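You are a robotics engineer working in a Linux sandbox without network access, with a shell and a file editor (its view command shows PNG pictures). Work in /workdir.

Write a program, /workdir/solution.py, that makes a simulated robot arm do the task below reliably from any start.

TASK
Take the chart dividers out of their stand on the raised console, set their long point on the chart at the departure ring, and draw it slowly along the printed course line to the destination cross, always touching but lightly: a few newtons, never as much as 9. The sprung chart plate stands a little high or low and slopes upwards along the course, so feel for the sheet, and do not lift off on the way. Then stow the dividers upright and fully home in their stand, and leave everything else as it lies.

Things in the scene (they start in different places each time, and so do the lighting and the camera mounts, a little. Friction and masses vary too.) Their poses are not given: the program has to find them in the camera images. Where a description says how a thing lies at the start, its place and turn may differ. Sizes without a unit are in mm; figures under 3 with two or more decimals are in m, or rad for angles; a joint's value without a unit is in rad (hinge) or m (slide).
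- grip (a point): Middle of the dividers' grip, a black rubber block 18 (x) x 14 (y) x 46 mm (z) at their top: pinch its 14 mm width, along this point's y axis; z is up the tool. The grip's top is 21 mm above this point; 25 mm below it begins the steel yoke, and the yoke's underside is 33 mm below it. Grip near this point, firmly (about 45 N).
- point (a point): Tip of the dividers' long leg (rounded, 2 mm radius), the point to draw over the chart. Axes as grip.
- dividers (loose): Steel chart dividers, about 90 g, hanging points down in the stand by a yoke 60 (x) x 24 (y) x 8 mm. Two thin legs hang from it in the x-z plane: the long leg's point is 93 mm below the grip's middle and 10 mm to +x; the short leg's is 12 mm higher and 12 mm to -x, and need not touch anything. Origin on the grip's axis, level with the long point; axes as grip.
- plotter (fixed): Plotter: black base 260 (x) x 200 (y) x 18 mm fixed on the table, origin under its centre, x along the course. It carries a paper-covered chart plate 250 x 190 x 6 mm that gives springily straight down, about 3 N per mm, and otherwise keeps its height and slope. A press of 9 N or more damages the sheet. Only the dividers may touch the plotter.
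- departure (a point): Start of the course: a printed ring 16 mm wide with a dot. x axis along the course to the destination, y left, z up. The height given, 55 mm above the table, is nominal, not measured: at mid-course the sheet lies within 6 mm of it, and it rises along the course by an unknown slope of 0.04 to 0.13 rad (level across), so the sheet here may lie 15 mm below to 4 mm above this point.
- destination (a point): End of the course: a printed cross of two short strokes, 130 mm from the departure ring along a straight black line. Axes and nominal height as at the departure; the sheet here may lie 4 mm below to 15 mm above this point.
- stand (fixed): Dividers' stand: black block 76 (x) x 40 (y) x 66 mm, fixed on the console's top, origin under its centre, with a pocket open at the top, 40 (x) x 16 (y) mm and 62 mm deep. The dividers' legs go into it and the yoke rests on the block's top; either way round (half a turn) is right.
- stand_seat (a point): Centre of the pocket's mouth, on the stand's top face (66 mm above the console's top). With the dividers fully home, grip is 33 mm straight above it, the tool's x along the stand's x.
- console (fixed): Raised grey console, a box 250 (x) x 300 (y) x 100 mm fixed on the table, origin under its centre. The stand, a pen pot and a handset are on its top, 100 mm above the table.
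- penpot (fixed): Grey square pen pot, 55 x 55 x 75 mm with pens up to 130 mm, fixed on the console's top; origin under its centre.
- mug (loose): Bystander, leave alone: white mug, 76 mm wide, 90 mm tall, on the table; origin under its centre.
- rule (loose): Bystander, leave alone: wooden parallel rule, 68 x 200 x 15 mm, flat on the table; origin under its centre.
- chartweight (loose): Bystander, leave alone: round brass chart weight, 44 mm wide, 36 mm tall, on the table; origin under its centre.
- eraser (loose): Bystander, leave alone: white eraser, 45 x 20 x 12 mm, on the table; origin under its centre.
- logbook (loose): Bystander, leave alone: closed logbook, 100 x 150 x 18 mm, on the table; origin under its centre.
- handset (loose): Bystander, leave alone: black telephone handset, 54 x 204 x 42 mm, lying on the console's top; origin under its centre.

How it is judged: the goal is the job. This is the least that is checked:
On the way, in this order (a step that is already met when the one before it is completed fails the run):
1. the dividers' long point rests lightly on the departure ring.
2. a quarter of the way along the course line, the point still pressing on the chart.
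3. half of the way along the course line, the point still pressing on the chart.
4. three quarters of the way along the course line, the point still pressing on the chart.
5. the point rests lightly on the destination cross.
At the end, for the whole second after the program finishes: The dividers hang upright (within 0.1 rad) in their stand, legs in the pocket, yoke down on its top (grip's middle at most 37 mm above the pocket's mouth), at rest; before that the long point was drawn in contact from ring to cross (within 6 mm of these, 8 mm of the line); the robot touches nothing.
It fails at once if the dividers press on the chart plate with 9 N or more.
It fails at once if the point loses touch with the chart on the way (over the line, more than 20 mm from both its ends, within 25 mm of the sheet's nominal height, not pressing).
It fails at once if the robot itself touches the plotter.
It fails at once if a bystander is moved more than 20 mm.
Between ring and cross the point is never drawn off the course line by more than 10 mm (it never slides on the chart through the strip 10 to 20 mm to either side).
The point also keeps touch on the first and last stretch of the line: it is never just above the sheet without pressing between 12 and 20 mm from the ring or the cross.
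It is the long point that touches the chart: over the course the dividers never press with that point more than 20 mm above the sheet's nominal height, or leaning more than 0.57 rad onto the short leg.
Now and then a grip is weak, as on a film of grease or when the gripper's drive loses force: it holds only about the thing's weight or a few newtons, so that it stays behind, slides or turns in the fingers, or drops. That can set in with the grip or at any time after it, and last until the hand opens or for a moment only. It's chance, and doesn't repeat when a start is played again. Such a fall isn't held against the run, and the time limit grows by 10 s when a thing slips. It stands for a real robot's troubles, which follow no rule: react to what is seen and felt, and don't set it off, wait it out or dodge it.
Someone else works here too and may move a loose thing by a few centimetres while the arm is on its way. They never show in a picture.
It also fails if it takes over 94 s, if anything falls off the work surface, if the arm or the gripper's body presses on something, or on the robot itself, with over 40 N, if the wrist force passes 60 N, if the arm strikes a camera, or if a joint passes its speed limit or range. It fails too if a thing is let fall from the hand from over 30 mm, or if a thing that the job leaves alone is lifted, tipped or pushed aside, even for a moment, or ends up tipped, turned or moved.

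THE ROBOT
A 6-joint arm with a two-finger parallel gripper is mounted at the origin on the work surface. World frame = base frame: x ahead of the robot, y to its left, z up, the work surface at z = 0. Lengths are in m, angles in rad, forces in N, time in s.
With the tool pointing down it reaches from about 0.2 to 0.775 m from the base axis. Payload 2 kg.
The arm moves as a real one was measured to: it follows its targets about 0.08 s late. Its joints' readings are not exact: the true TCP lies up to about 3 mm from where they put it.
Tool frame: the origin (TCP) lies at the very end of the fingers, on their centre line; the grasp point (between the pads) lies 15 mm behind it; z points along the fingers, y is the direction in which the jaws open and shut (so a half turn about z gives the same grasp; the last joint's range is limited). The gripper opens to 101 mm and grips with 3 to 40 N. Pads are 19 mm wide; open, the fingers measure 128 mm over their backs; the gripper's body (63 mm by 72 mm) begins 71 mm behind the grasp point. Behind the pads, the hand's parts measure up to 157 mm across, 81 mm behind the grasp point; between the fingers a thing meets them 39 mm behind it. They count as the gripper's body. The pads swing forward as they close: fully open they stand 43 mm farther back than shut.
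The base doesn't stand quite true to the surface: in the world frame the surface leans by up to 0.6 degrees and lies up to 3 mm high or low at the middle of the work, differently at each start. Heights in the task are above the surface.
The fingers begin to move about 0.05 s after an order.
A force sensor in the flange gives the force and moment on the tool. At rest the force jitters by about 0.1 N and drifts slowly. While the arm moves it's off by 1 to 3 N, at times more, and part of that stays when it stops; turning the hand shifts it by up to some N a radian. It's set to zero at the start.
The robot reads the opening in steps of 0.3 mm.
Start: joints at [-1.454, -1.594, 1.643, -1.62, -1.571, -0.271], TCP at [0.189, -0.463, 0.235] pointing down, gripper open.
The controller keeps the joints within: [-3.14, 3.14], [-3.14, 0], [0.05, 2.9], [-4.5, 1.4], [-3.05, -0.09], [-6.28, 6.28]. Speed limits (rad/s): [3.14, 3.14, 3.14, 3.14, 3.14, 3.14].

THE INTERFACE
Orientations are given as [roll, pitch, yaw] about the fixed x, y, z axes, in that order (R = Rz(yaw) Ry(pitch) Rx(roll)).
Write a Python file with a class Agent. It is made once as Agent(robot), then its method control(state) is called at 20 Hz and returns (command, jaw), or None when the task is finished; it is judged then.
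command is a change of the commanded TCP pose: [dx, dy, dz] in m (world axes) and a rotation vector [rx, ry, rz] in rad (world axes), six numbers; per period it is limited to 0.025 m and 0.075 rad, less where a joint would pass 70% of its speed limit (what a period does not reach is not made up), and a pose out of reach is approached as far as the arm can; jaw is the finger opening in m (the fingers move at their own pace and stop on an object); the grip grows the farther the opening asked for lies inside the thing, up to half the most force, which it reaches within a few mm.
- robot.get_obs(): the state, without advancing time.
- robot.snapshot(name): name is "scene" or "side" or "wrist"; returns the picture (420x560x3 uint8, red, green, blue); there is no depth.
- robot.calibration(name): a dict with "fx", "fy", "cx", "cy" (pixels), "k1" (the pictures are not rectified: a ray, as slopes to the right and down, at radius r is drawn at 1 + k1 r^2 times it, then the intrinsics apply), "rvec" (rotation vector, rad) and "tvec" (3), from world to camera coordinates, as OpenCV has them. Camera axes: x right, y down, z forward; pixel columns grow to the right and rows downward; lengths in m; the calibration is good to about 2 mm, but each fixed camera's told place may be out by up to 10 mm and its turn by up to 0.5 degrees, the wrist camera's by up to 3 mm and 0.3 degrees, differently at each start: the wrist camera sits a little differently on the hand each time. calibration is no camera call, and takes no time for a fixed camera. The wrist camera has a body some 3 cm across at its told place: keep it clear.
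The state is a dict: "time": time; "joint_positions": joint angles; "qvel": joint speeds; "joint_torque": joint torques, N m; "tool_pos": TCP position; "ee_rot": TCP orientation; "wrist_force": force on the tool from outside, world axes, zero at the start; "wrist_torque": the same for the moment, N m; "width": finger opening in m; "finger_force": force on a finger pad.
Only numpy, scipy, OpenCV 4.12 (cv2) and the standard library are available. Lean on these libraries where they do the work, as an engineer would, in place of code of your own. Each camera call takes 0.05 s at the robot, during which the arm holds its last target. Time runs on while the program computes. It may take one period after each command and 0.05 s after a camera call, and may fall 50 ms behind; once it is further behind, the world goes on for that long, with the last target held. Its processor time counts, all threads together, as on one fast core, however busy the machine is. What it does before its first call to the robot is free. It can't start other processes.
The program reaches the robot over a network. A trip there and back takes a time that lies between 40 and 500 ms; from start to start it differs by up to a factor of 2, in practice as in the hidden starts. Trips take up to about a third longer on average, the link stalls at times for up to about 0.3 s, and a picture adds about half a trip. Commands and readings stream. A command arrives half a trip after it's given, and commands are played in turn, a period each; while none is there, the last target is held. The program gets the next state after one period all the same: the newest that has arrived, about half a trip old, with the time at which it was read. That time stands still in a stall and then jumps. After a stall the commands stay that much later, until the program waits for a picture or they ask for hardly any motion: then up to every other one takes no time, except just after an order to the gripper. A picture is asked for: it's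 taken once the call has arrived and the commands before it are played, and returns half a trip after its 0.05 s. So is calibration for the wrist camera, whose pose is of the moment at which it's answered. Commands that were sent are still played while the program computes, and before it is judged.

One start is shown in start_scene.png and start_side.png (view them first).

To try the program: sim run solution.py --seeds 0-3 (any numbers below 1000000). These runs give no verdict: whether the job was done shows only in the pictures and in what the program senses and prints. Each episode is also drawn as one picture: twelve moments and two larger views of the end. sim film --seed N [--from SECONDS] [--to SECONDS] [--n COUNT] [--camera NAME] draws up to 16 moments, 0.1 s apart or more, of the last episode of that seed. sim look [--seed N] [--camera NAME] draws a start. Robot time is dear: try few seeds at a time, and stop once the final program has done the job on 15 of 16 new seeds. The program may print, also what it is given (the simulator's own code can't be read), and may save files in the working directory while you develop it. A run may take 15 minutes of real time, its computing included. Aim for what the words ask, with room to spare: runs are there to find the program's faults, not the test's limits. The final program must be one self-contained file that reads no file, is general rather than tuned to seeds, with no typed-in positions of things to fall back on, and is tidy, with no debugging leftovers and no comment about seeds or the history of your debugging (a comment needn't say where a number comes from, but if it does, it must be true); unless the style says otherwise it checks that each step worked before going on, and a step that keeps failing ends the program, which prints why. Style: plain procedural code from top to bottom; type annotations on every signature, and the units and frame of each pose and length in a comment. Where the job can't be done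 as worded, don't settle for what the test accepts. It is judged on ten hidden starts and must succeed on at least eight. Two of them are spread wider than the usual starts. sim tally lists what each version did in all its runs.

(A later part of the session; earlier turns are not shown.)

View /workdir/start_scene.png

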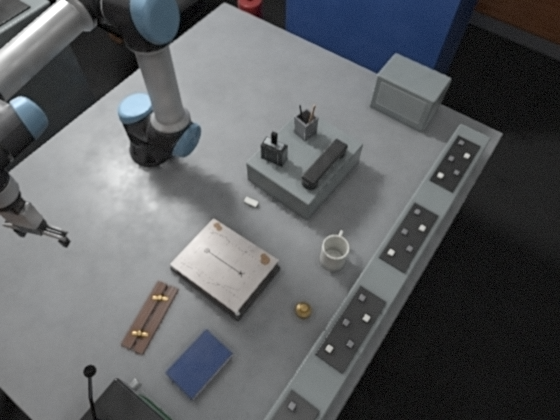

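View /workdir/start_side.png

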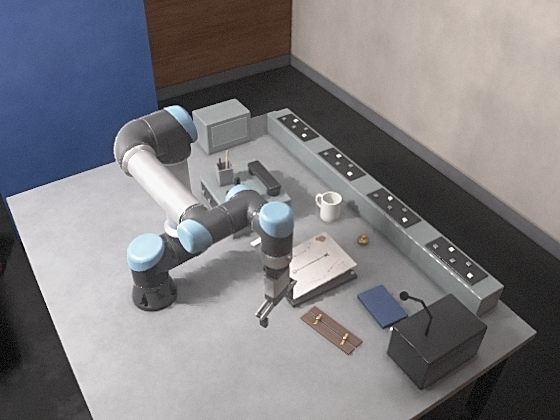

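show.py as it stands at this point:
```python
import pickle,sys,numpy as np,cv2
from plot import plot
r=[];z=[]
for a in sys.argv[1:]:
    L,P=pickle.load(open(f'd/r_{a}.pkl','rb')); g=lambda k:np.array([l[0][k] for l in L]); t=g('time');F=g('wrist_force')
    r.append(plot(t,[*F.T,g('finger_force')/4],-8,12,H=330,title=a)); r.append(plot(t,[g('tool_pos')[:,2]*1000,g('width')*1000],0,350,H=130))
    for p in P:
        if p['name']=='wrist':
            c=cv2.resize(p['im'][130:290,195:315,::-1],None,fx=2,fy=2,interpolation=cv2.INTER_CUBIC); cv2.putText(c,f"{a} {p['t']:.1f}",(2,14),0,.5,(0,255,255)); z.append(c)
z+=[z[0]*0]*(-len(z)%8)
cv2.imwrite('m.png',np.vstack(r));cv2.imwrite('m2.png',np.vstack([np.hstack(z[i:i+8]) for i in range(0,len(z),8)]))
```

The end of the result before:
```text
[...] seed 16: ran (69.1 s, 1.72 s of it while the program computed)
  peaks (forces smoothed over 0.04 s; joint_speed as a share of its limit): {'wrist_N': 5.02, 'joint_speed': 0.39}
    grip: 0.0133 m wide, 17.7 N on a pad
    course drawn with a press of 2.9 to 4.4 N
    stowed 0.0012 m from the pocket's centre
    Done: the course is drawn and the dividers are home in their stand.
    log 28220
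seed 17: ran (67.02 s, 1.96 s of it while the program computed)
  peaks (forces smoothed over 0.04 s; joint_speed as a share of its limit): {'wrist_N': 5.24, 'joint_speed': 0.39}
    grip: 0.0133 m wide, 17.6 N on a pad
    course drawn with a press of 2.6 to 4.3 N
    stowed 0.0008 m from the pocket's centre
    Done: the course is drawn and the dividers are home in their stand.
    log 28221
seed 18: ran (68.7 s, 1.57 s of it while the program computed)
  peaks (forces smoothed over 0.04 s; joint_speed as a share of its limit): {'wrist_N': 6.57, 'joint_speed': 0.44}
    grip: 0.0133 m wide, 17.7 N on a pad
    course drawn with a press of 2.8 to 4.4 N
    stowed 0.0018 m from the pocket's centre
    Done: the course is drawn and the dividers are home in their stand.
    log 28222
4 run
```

```bash
cd /workdir; wc -l solution.py; python3 show.py 24709 24710; python3 -c "
import cv2;m=cv2.imread('m2.png');cv2.imwrite('m2.png',cv2.resize(m,None,fx=.75,fy=.75))
import pickle,numpy as np
np.set_printoptions(precision=2,suppress=True)
L,P=pickle.load(open('d/r_24709.pkl','rb'))
for s,p,z in L:
  if 35.7<s['time']<39: print(round(s['time'],2),s['wrist_force']-[0,0,z],round(s['width']*1e3,1),round(s['finger_force'],1),round(s['tool_pos'][2]*1e3,2),round(p[2]*1e3,2))
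"
```

View /workdir/m.png

View /workdir/m2.png

```text
924 solution.py
35.74 [-1.1   1.94  3.95] 13.3 18.1 116.2 116.15
35.79 [-0.96  1.86  3.61] 13.3 18.0 116.23 116.16
35.84 [-0.88  1.63  3.85] 13.3 18.0 116.25 116.18
35.89 [-1.04  1.67  3.76] 13.3 18.0 116.27 116.2
35.94 [-1.2   1.54  3.26] 13.3 18.0 116.29 116.21
35.99 [-1.01  1.15  3.25] 13.3 18.0 116.3 116.21
36.04 [-0.9   1.18  3.58] 13.3 18.0 116.32 116.23
36.09 [-0.89  1.3   3.22] 13.3 18.0 116.33 116.23
36.14 [1.16 0.86 2.69] 13.9 2.5 116.35 116.23
36.19 [0.75 1.59 2.17] 13.9 2.3 116.39 116.23
36.24 [0.1  1.58 2.42] 13.9 2.4 116.39 116.23
36.29 [0.06 1.69 2.49] 13.9 2.5 116.38 116.14
36.48 [0.55 1.85 2.44] 13.9 2.5 116.38 116.07
36.53 [0.51 1.77 2.41] 13.9 2.5 116.37 116.01
36.58 [1.1  1.36 0.46] 18.5 0.1 116.28 115.78
36.63 [0.96 1.   0.62] 19.0 0.2 116.17 115.6
36.68 [1.01 1.54 1.14] 19.0 0.3 116.08 115.48
36.73 [0.53 1.14 0.99] 19.0 0.4 115.94 115.34
36.78 [0.87 1.24 2.14] 19.0 0.8 115.8 115.3
36.83 [0.88 1.49 2.79] 19.0 1.1 115.69 115.3
36.88 [0.68 1.39 3.03] 19.0 1.3 115.61 115.3
36.93 [0.46 1.36 3.13] 19.0 1.4 115.57 115.3
36.98 [0.65 1.41 3.42] 19.0 1.4 115.56 115.3
37.03 [0.46 1.44 3.19] 19.0 1.4 115.55 115.3
37.08 [0.57 1.41 3.15] 19.0 1.4 115.56 115.3
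37.13 [0.45 1.42 3.  ] 19.0 1.4 115.56 115.29
37.18 [0.45 1.3  3.32] 19.0 1.4 115.56 115.29
37.23 [0.57 1.55 3.16] 19.0 1.4 115.56 115.29
37.28 [-1.61  2.    8.2 ] 15.3 4.0 115.66 115.73
37.33 [-0.59  1.75  6.86] 13.3 18.9 115.82 115.99
37.38 [-0.42  1.57  6.41] 13.3 18.9 115.83 116.15
37.43 [0.09 1.42 4.51] 13.3 18.6 115.96 116.15
37.48 [0.12 1.38 3.23] 13.3 18.5 116.14 116.13
37.53 [0.55 1.37 3.01] 13.3 18.4 116.28 116.11
37.58 [0.47 1.43 2.61] 13.3 18.5 116.35 116.09
37.63 [0.49 1.45 2.33] 13.3 18.5 116.34 116.02
37.68 [0.39 1.41 2.7 ] 13.3 18.5 116.33 116.01
37.73 [0.43 1.33 2.97] 13.3 18.5 116.31 116.0
37.78 [0.11 1.35 3.12] 13.3 18.5 116.27 116.0
37.83 [0.03 1.44 3.32] 13.3 18.5 116.25 116.0
37.88 [-0.07  1.39  3.49] 13.3 18.6 116.24 116.02
38.07 [0.1  1.36 3.31] 13.3 18.6 116.25 116.04
38.12 [0.02 1.31 3.07] 13.3 18.6 116.25 116.04
38.17 [-0.54  1.61  2.98] 13.3 18.4 116.24 116.05
38.22 [-1.14  1.73  3.43] 13.3 18.3 116.23 116.07
38.27 [-1.14  1.83  3.26] 13.3 18.3 116.22 116.08
38.32 [-1.46  1.68  3.61] 13.3 18.3 116.22 116.1
38.37 [-1.34  2.12  3.68] 13.3 18.2 116.23 116.12
38.42 [-1.71  1.2   3.37] 13.3 18.4 116.24 116.13
38.47 [-1.48  1.49  3.88] 13.3 18.4 116.26 116.15
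38.52 [-1.45  1.55  4.1 ] 13.3 18.4 116.28 116.18
38.57 [-1.26  1.35  4.17] 13.3 18.4 116.29 116.22
38.62 [-1.26  2.04  4.25] 13.3 18.4 116.31 116.25
38.67 [-1.1   2.09  3.89] 13.3 18.4 116.33 116.27
38.72 [-1.23  1.53  4.04] 13.3 18.4 116.36 116.27
38.77 [-1.17  1.57  4.25] 13.3 18.4 116.39 116.27
38.82 [-0.76  1.61  3.75] 13.3 18.4 116.41 116.27
38.87 [-0.86  1.65  3.75] 13.3 18.4 116.42 116.29
```

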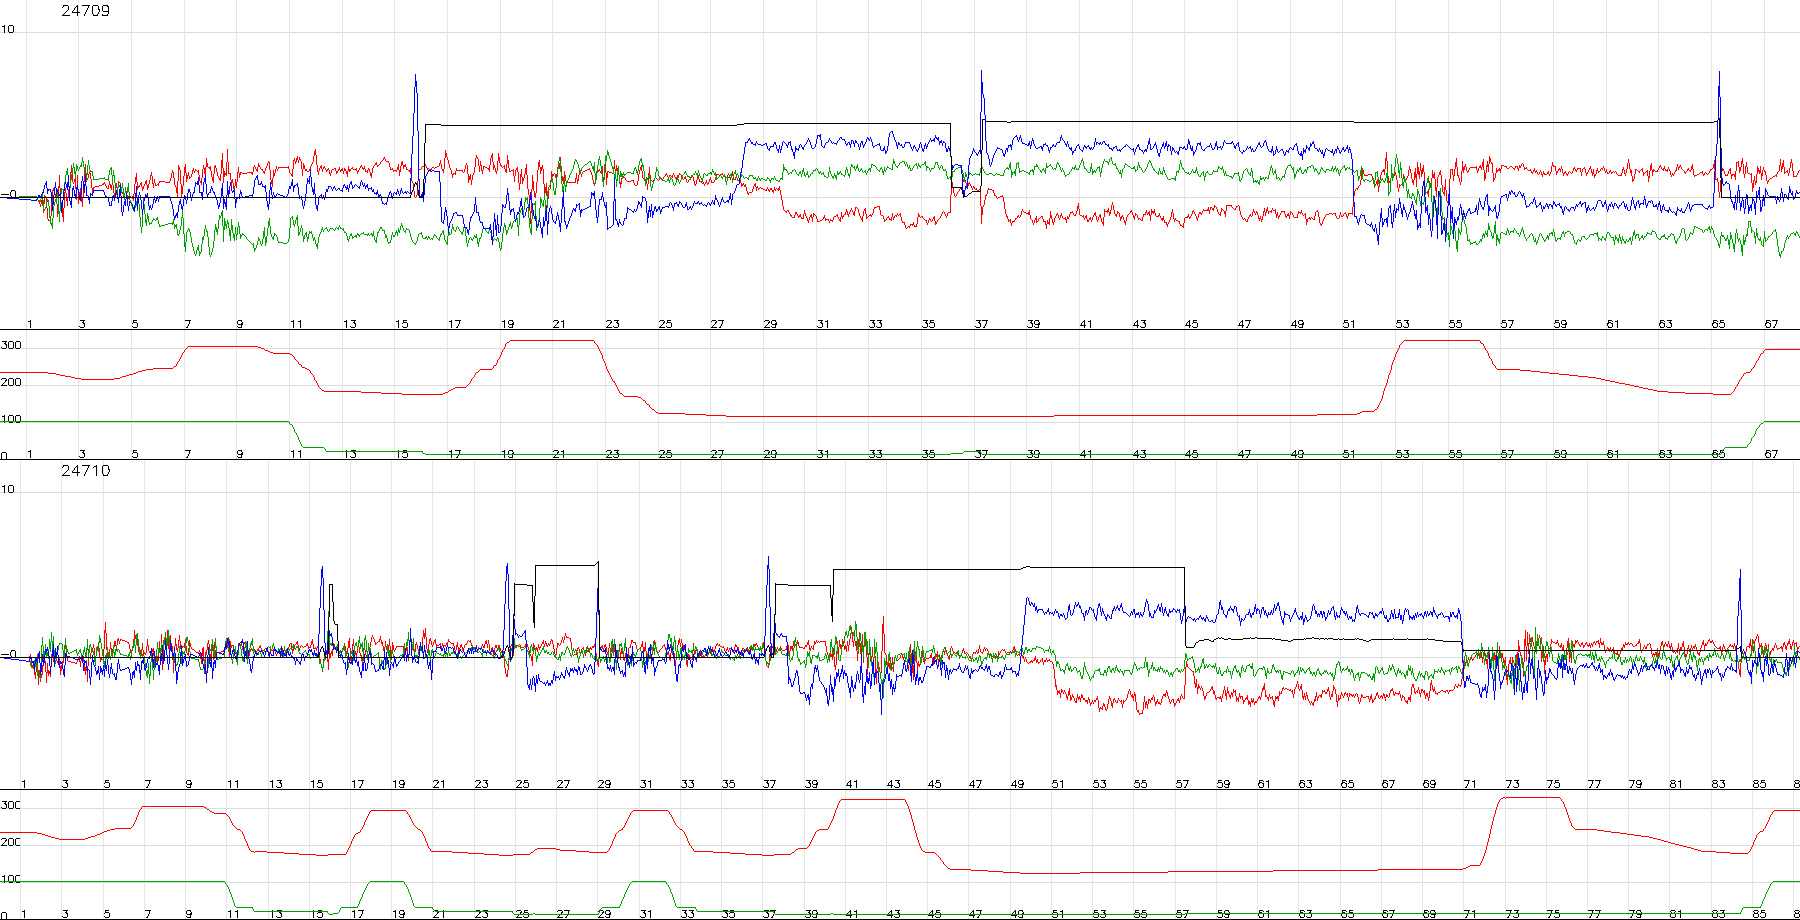

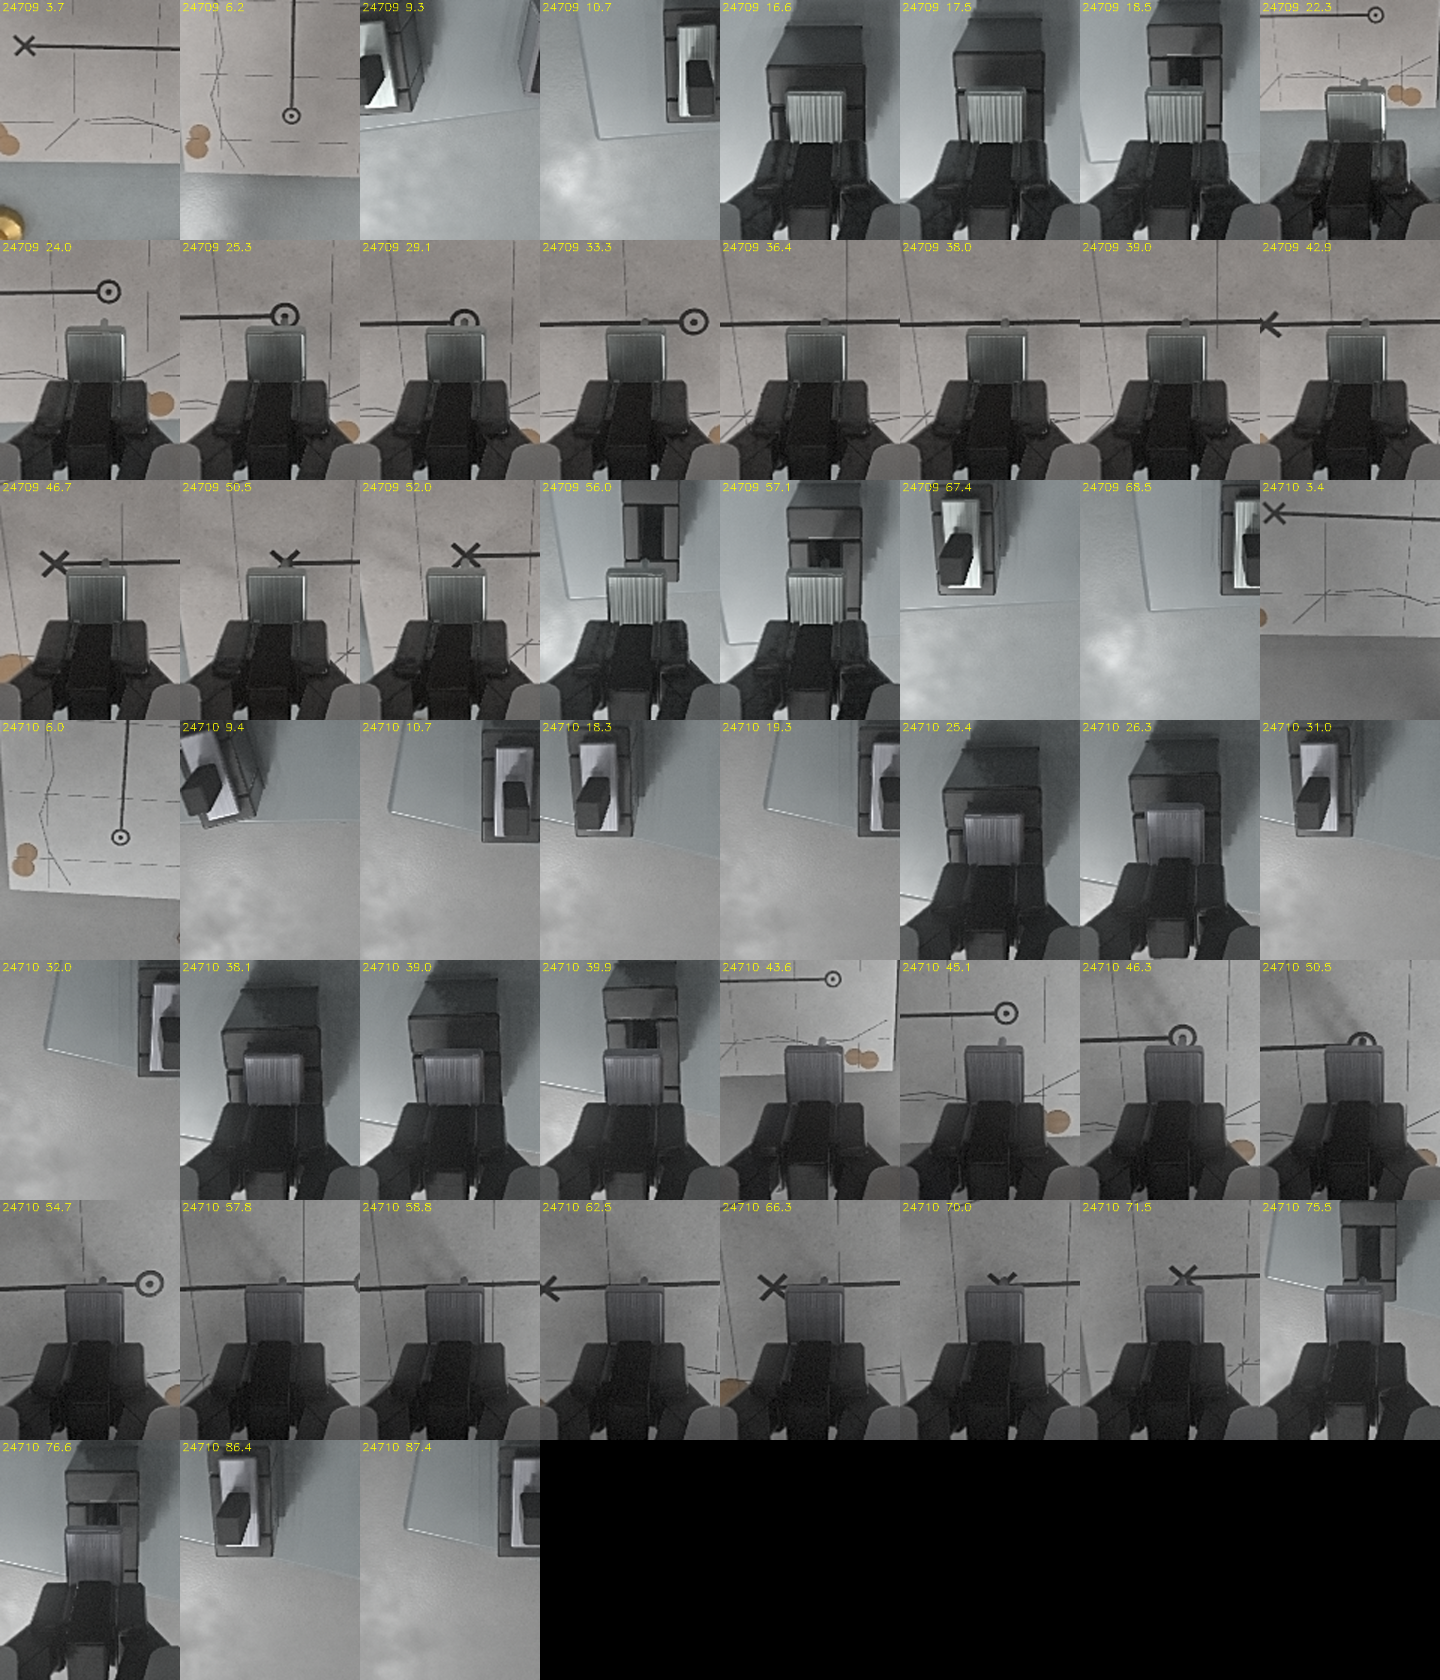

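```bash
cd /workdir; python3 -c "
import pickle,numpy as np
np.set_printoptions(precision=2,suppress=True)
for f,a,b in((24710,15.3,16.5),(24710,25.6,26.5),(24710,39.7,40.6),(15031,16.2,17.2),(21337,19.1,19.8)):
 L,P=pickle.load(open(f'd/r_{f}.pkl','rb'));print(f)
 for s,p,z in L:
  if a<s['time']<b: print(round(s['time'],2),s['wrist_force'],round(s['width']*1e3,1),round(s['finger_force'],1),round(s['tool_pos'][2]*1e3,2))
"
```

```text
24710
15.34 [0.4  0.03 0.24] 19.0 0.0 173.51
15.39 [0.64 0.   0.02] 19.0 0.0 173.34
15.44 [0.57 0.43 0.29] 19.0 0.0 173.17
15.49 [ 0.19 -0.36  2.46] 19.0 1.0 173.04
15.54 [-0.3  -0.32  3.48] 19.0 1.7 172.99
15.59 [-0.44 -0.49  5.16] 19.0 2.3 172.95
15.64 [-0.87 -0.79  5.51] 19.0 2.7 172.93
15.69 [-0.38 -0.49  4.19] 19.0 2.0 172.97
15.74 [ 0.18 -0.02  1.62] 19.0 0.7 173.05
15.79 [ 0.59 -0.1   0.2 ] 19.0 0.0 173.18
15.84 [0.21 0.4  0.36] 19.0 0.0 173.42
15.89 [0.17 0.38 0.13] 19.0 0.0 173.62
15.94 [-0.75  2.77  1.9 ] 13.9 1.6 173.7
15.99 [0.57 0.6  1.33] 13.3 17.8 173.84
16.04 [0.02 0.83 1.32] 13.3 17.8 173.85
16.09 [0.33 0.7  1.42] 13.3 17.8 173.85
16.14 [0.13 0.95 1.04] 13.3 17.7 173.84
16.19 [0.86 0.47 0.47] 13.6 9.6 173.79
16.24 [0.76 0.58 0.54] 13.6 8.3 173.78
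16.29 [0.49 0.59 0.62] 13.6 8.1 173.78
16.34 [0.48 0.57 0.32] 13.6 8.1 173.78
16.39 [0.5  0.79 0.62] 13.6 8.1 173.77
16.44 [0.37 0.25 0.16] 18.7 0.0 173.72
16.49 [0.17 0.44 0.05] 25.0 0.0 173.7
24710
25.62 [ 0.59  0.38 -1.69] 13.3 17.4 174.41
25.68 [ 0.32 -0.02 -1.93] 13.3 17.4 175.51
25.73 [ 0.12  0.57 -1.34] 13.3 17.4 177.13
25.77 [ 0.04  0.79 -1.97] 13.3 17.4 179.12
25.82 [-0.5   0.55 -1.4 ] 13.3 17.5 181.36
25.88 [ 0.84  0.3  -1.16] 13.6 9.5 183.68
25.93 [ 0.68  0.62 -1.33] 13.9 7.2 185.94
25.98 [ 0.56  0.43 -2.05] 13.3 22.4 187.92
26.02 [ 0.57 -0.22 -1.11] 13.3 22.4 189.57
26.07 [ 0.36 -0.01 -1.59] 13.3 22.4 190.75
26.12 [ 0.77  0.29 -1.07] 13.3 22.4 191.37
26.18 [ 0.51  0.1  -1.41] 13.3 22.4 191.56
26.35 [ 1.04  0.65 -1.59] 13.3 22.4 191.55
26.4 [ 0.65  0.32 -1.52] 13.3 22.4 191.55
26.45 [ 0.94  0.3  -1.73] 13.3 22.4 191.55
24710
39.71 [ 0.98  0.31 -0.96] 13.3 17.5 241.11
39.76 [ 0.89 -0.2  -1.4 ] 13.3 17.5 241.58
39.81 [ 0.95 -0.17 -1.46] 13.3 17.4 241.62
39.98 [ 0.97 -0.09 -1.85] 13.3 17.4 241.56
40.02 [ 0.96  0.22 -2.13] 13.3 17.4 241.59
40.08 [ 0.46  0.11 -1.9 ] 13.3 17.4 242.03
40.12 [ 0.17 -0.31 -2.74] 13.3 17.4 243.47
40.17 [ 0.14  0.   -2.91] 13.3 17.4 246.19
40.23 [-0.25 -0.25 -2.26] 13.3 17.4 250.21
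40.27 [ 0.25  0.72 -1.09] 13.3 17.4 255.35
40.33 [ 0.15  1.06 -2.09] 13.6 11.7 261.46
40.38 [-0.1   0.26 -1.85] 13.6 8.7 268.33
40.42 [ 0.52  0.31 -2.68] 13.3 21.3 275.67
40.48 [-0.45  0.15 -1.21] 13.3 21.3 283.31
40.52 [-0.72  1.25 -1.68] 13.3 21.3 290.94
40.58 [-0.21  1.2  -0.89] 13.3 21.3 298.31
15031
16.23 [ 1.31 -2.63 -0.93] 13.3 17.4 192.6
16.27 [ 1.17 -2.21 -1.19] 13.3 17.4 193.85
16.32 [ 1.45 -2.32 -1.46] 13.3 17.4 194.57
16.38 [ 1.5  -2.3  -1.49] 13.3 17.4 194.82
16.43 [ 1.62 -2.12 -1.37] 13.3 17.4 194.85
16.48 [ 1.54 -1.95 -1.54] 13.3 17.4 194.85
16.52 [ 1.5  -2.17 -1.59] 13.3 17.4 194.83
16.57 [ 1.69 -2.12 -1.73] 13.3 17.4 194.83
16.77 [ 1.31 -2.13 -1.27] 13.6 8.1 194.82
16.82 [ 1.62 -1.99 -1.61] 13.9 6.9 194.86
16.87 [ 1.4  -1.84 -1.82] 13.3 22.3 195.17
16.92 [ 1.59 -2.11 -1.98] 13.3 22.3 196.45
16.97 [ 1.09 -2.95 -2.23] 13.3 22.3 198.96
17.02 [ 1.34 -1.81 -1.91] 13.3 22.3 202.69
17.07 [ 0.89 -1.32 -2.22] 13.3 22.3 207.43
17.12 [ 0.85 -2.01 -1.85] 13.3 22.3 212.9
17.17 [-0.05 -1.79 -0.59] 13.3 22.3 218.77
21337
19.12 [-1.21  2.31  0.68] 17.9 0.0 170.48
19.18 [-1.13  1.54  2.  ] 13.9 1.2 170.58
19.23 [-0.43  2.85  1.12] 13.3 17.6 170.71
19.27 [-0.31  2.82  1.47] 13.3 17.6 170.71
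19.32 [-0.58  2.78  1.57] 13.3 17.6 170.71
19.38 [-0.5   2.85  1.56] 13.3 17.6 170.71
19.43 [-0.34  3.09  0.48] 13.9 3.8 170.63
19.48 [-0.55  3.01  0.39] 13.9 2.7 170.62
19.52 [-0.57  2.97  0.59] 13.9 2.6 170.61
19.57 [-0.63  2.96  0.54] 13.9 2.6 170.62
19.62 [-0.39  2.71  0.55] 13.9 2.6 170.62
19.68 [-0.46  3.04  0.73] 13.9 2.6 170.61
19.73 [-0.52  2.86  0.61] 13.9 2.6 170.61
19.77 [-0.49  2.68  0.29] 17.9 0.0 170.6
```

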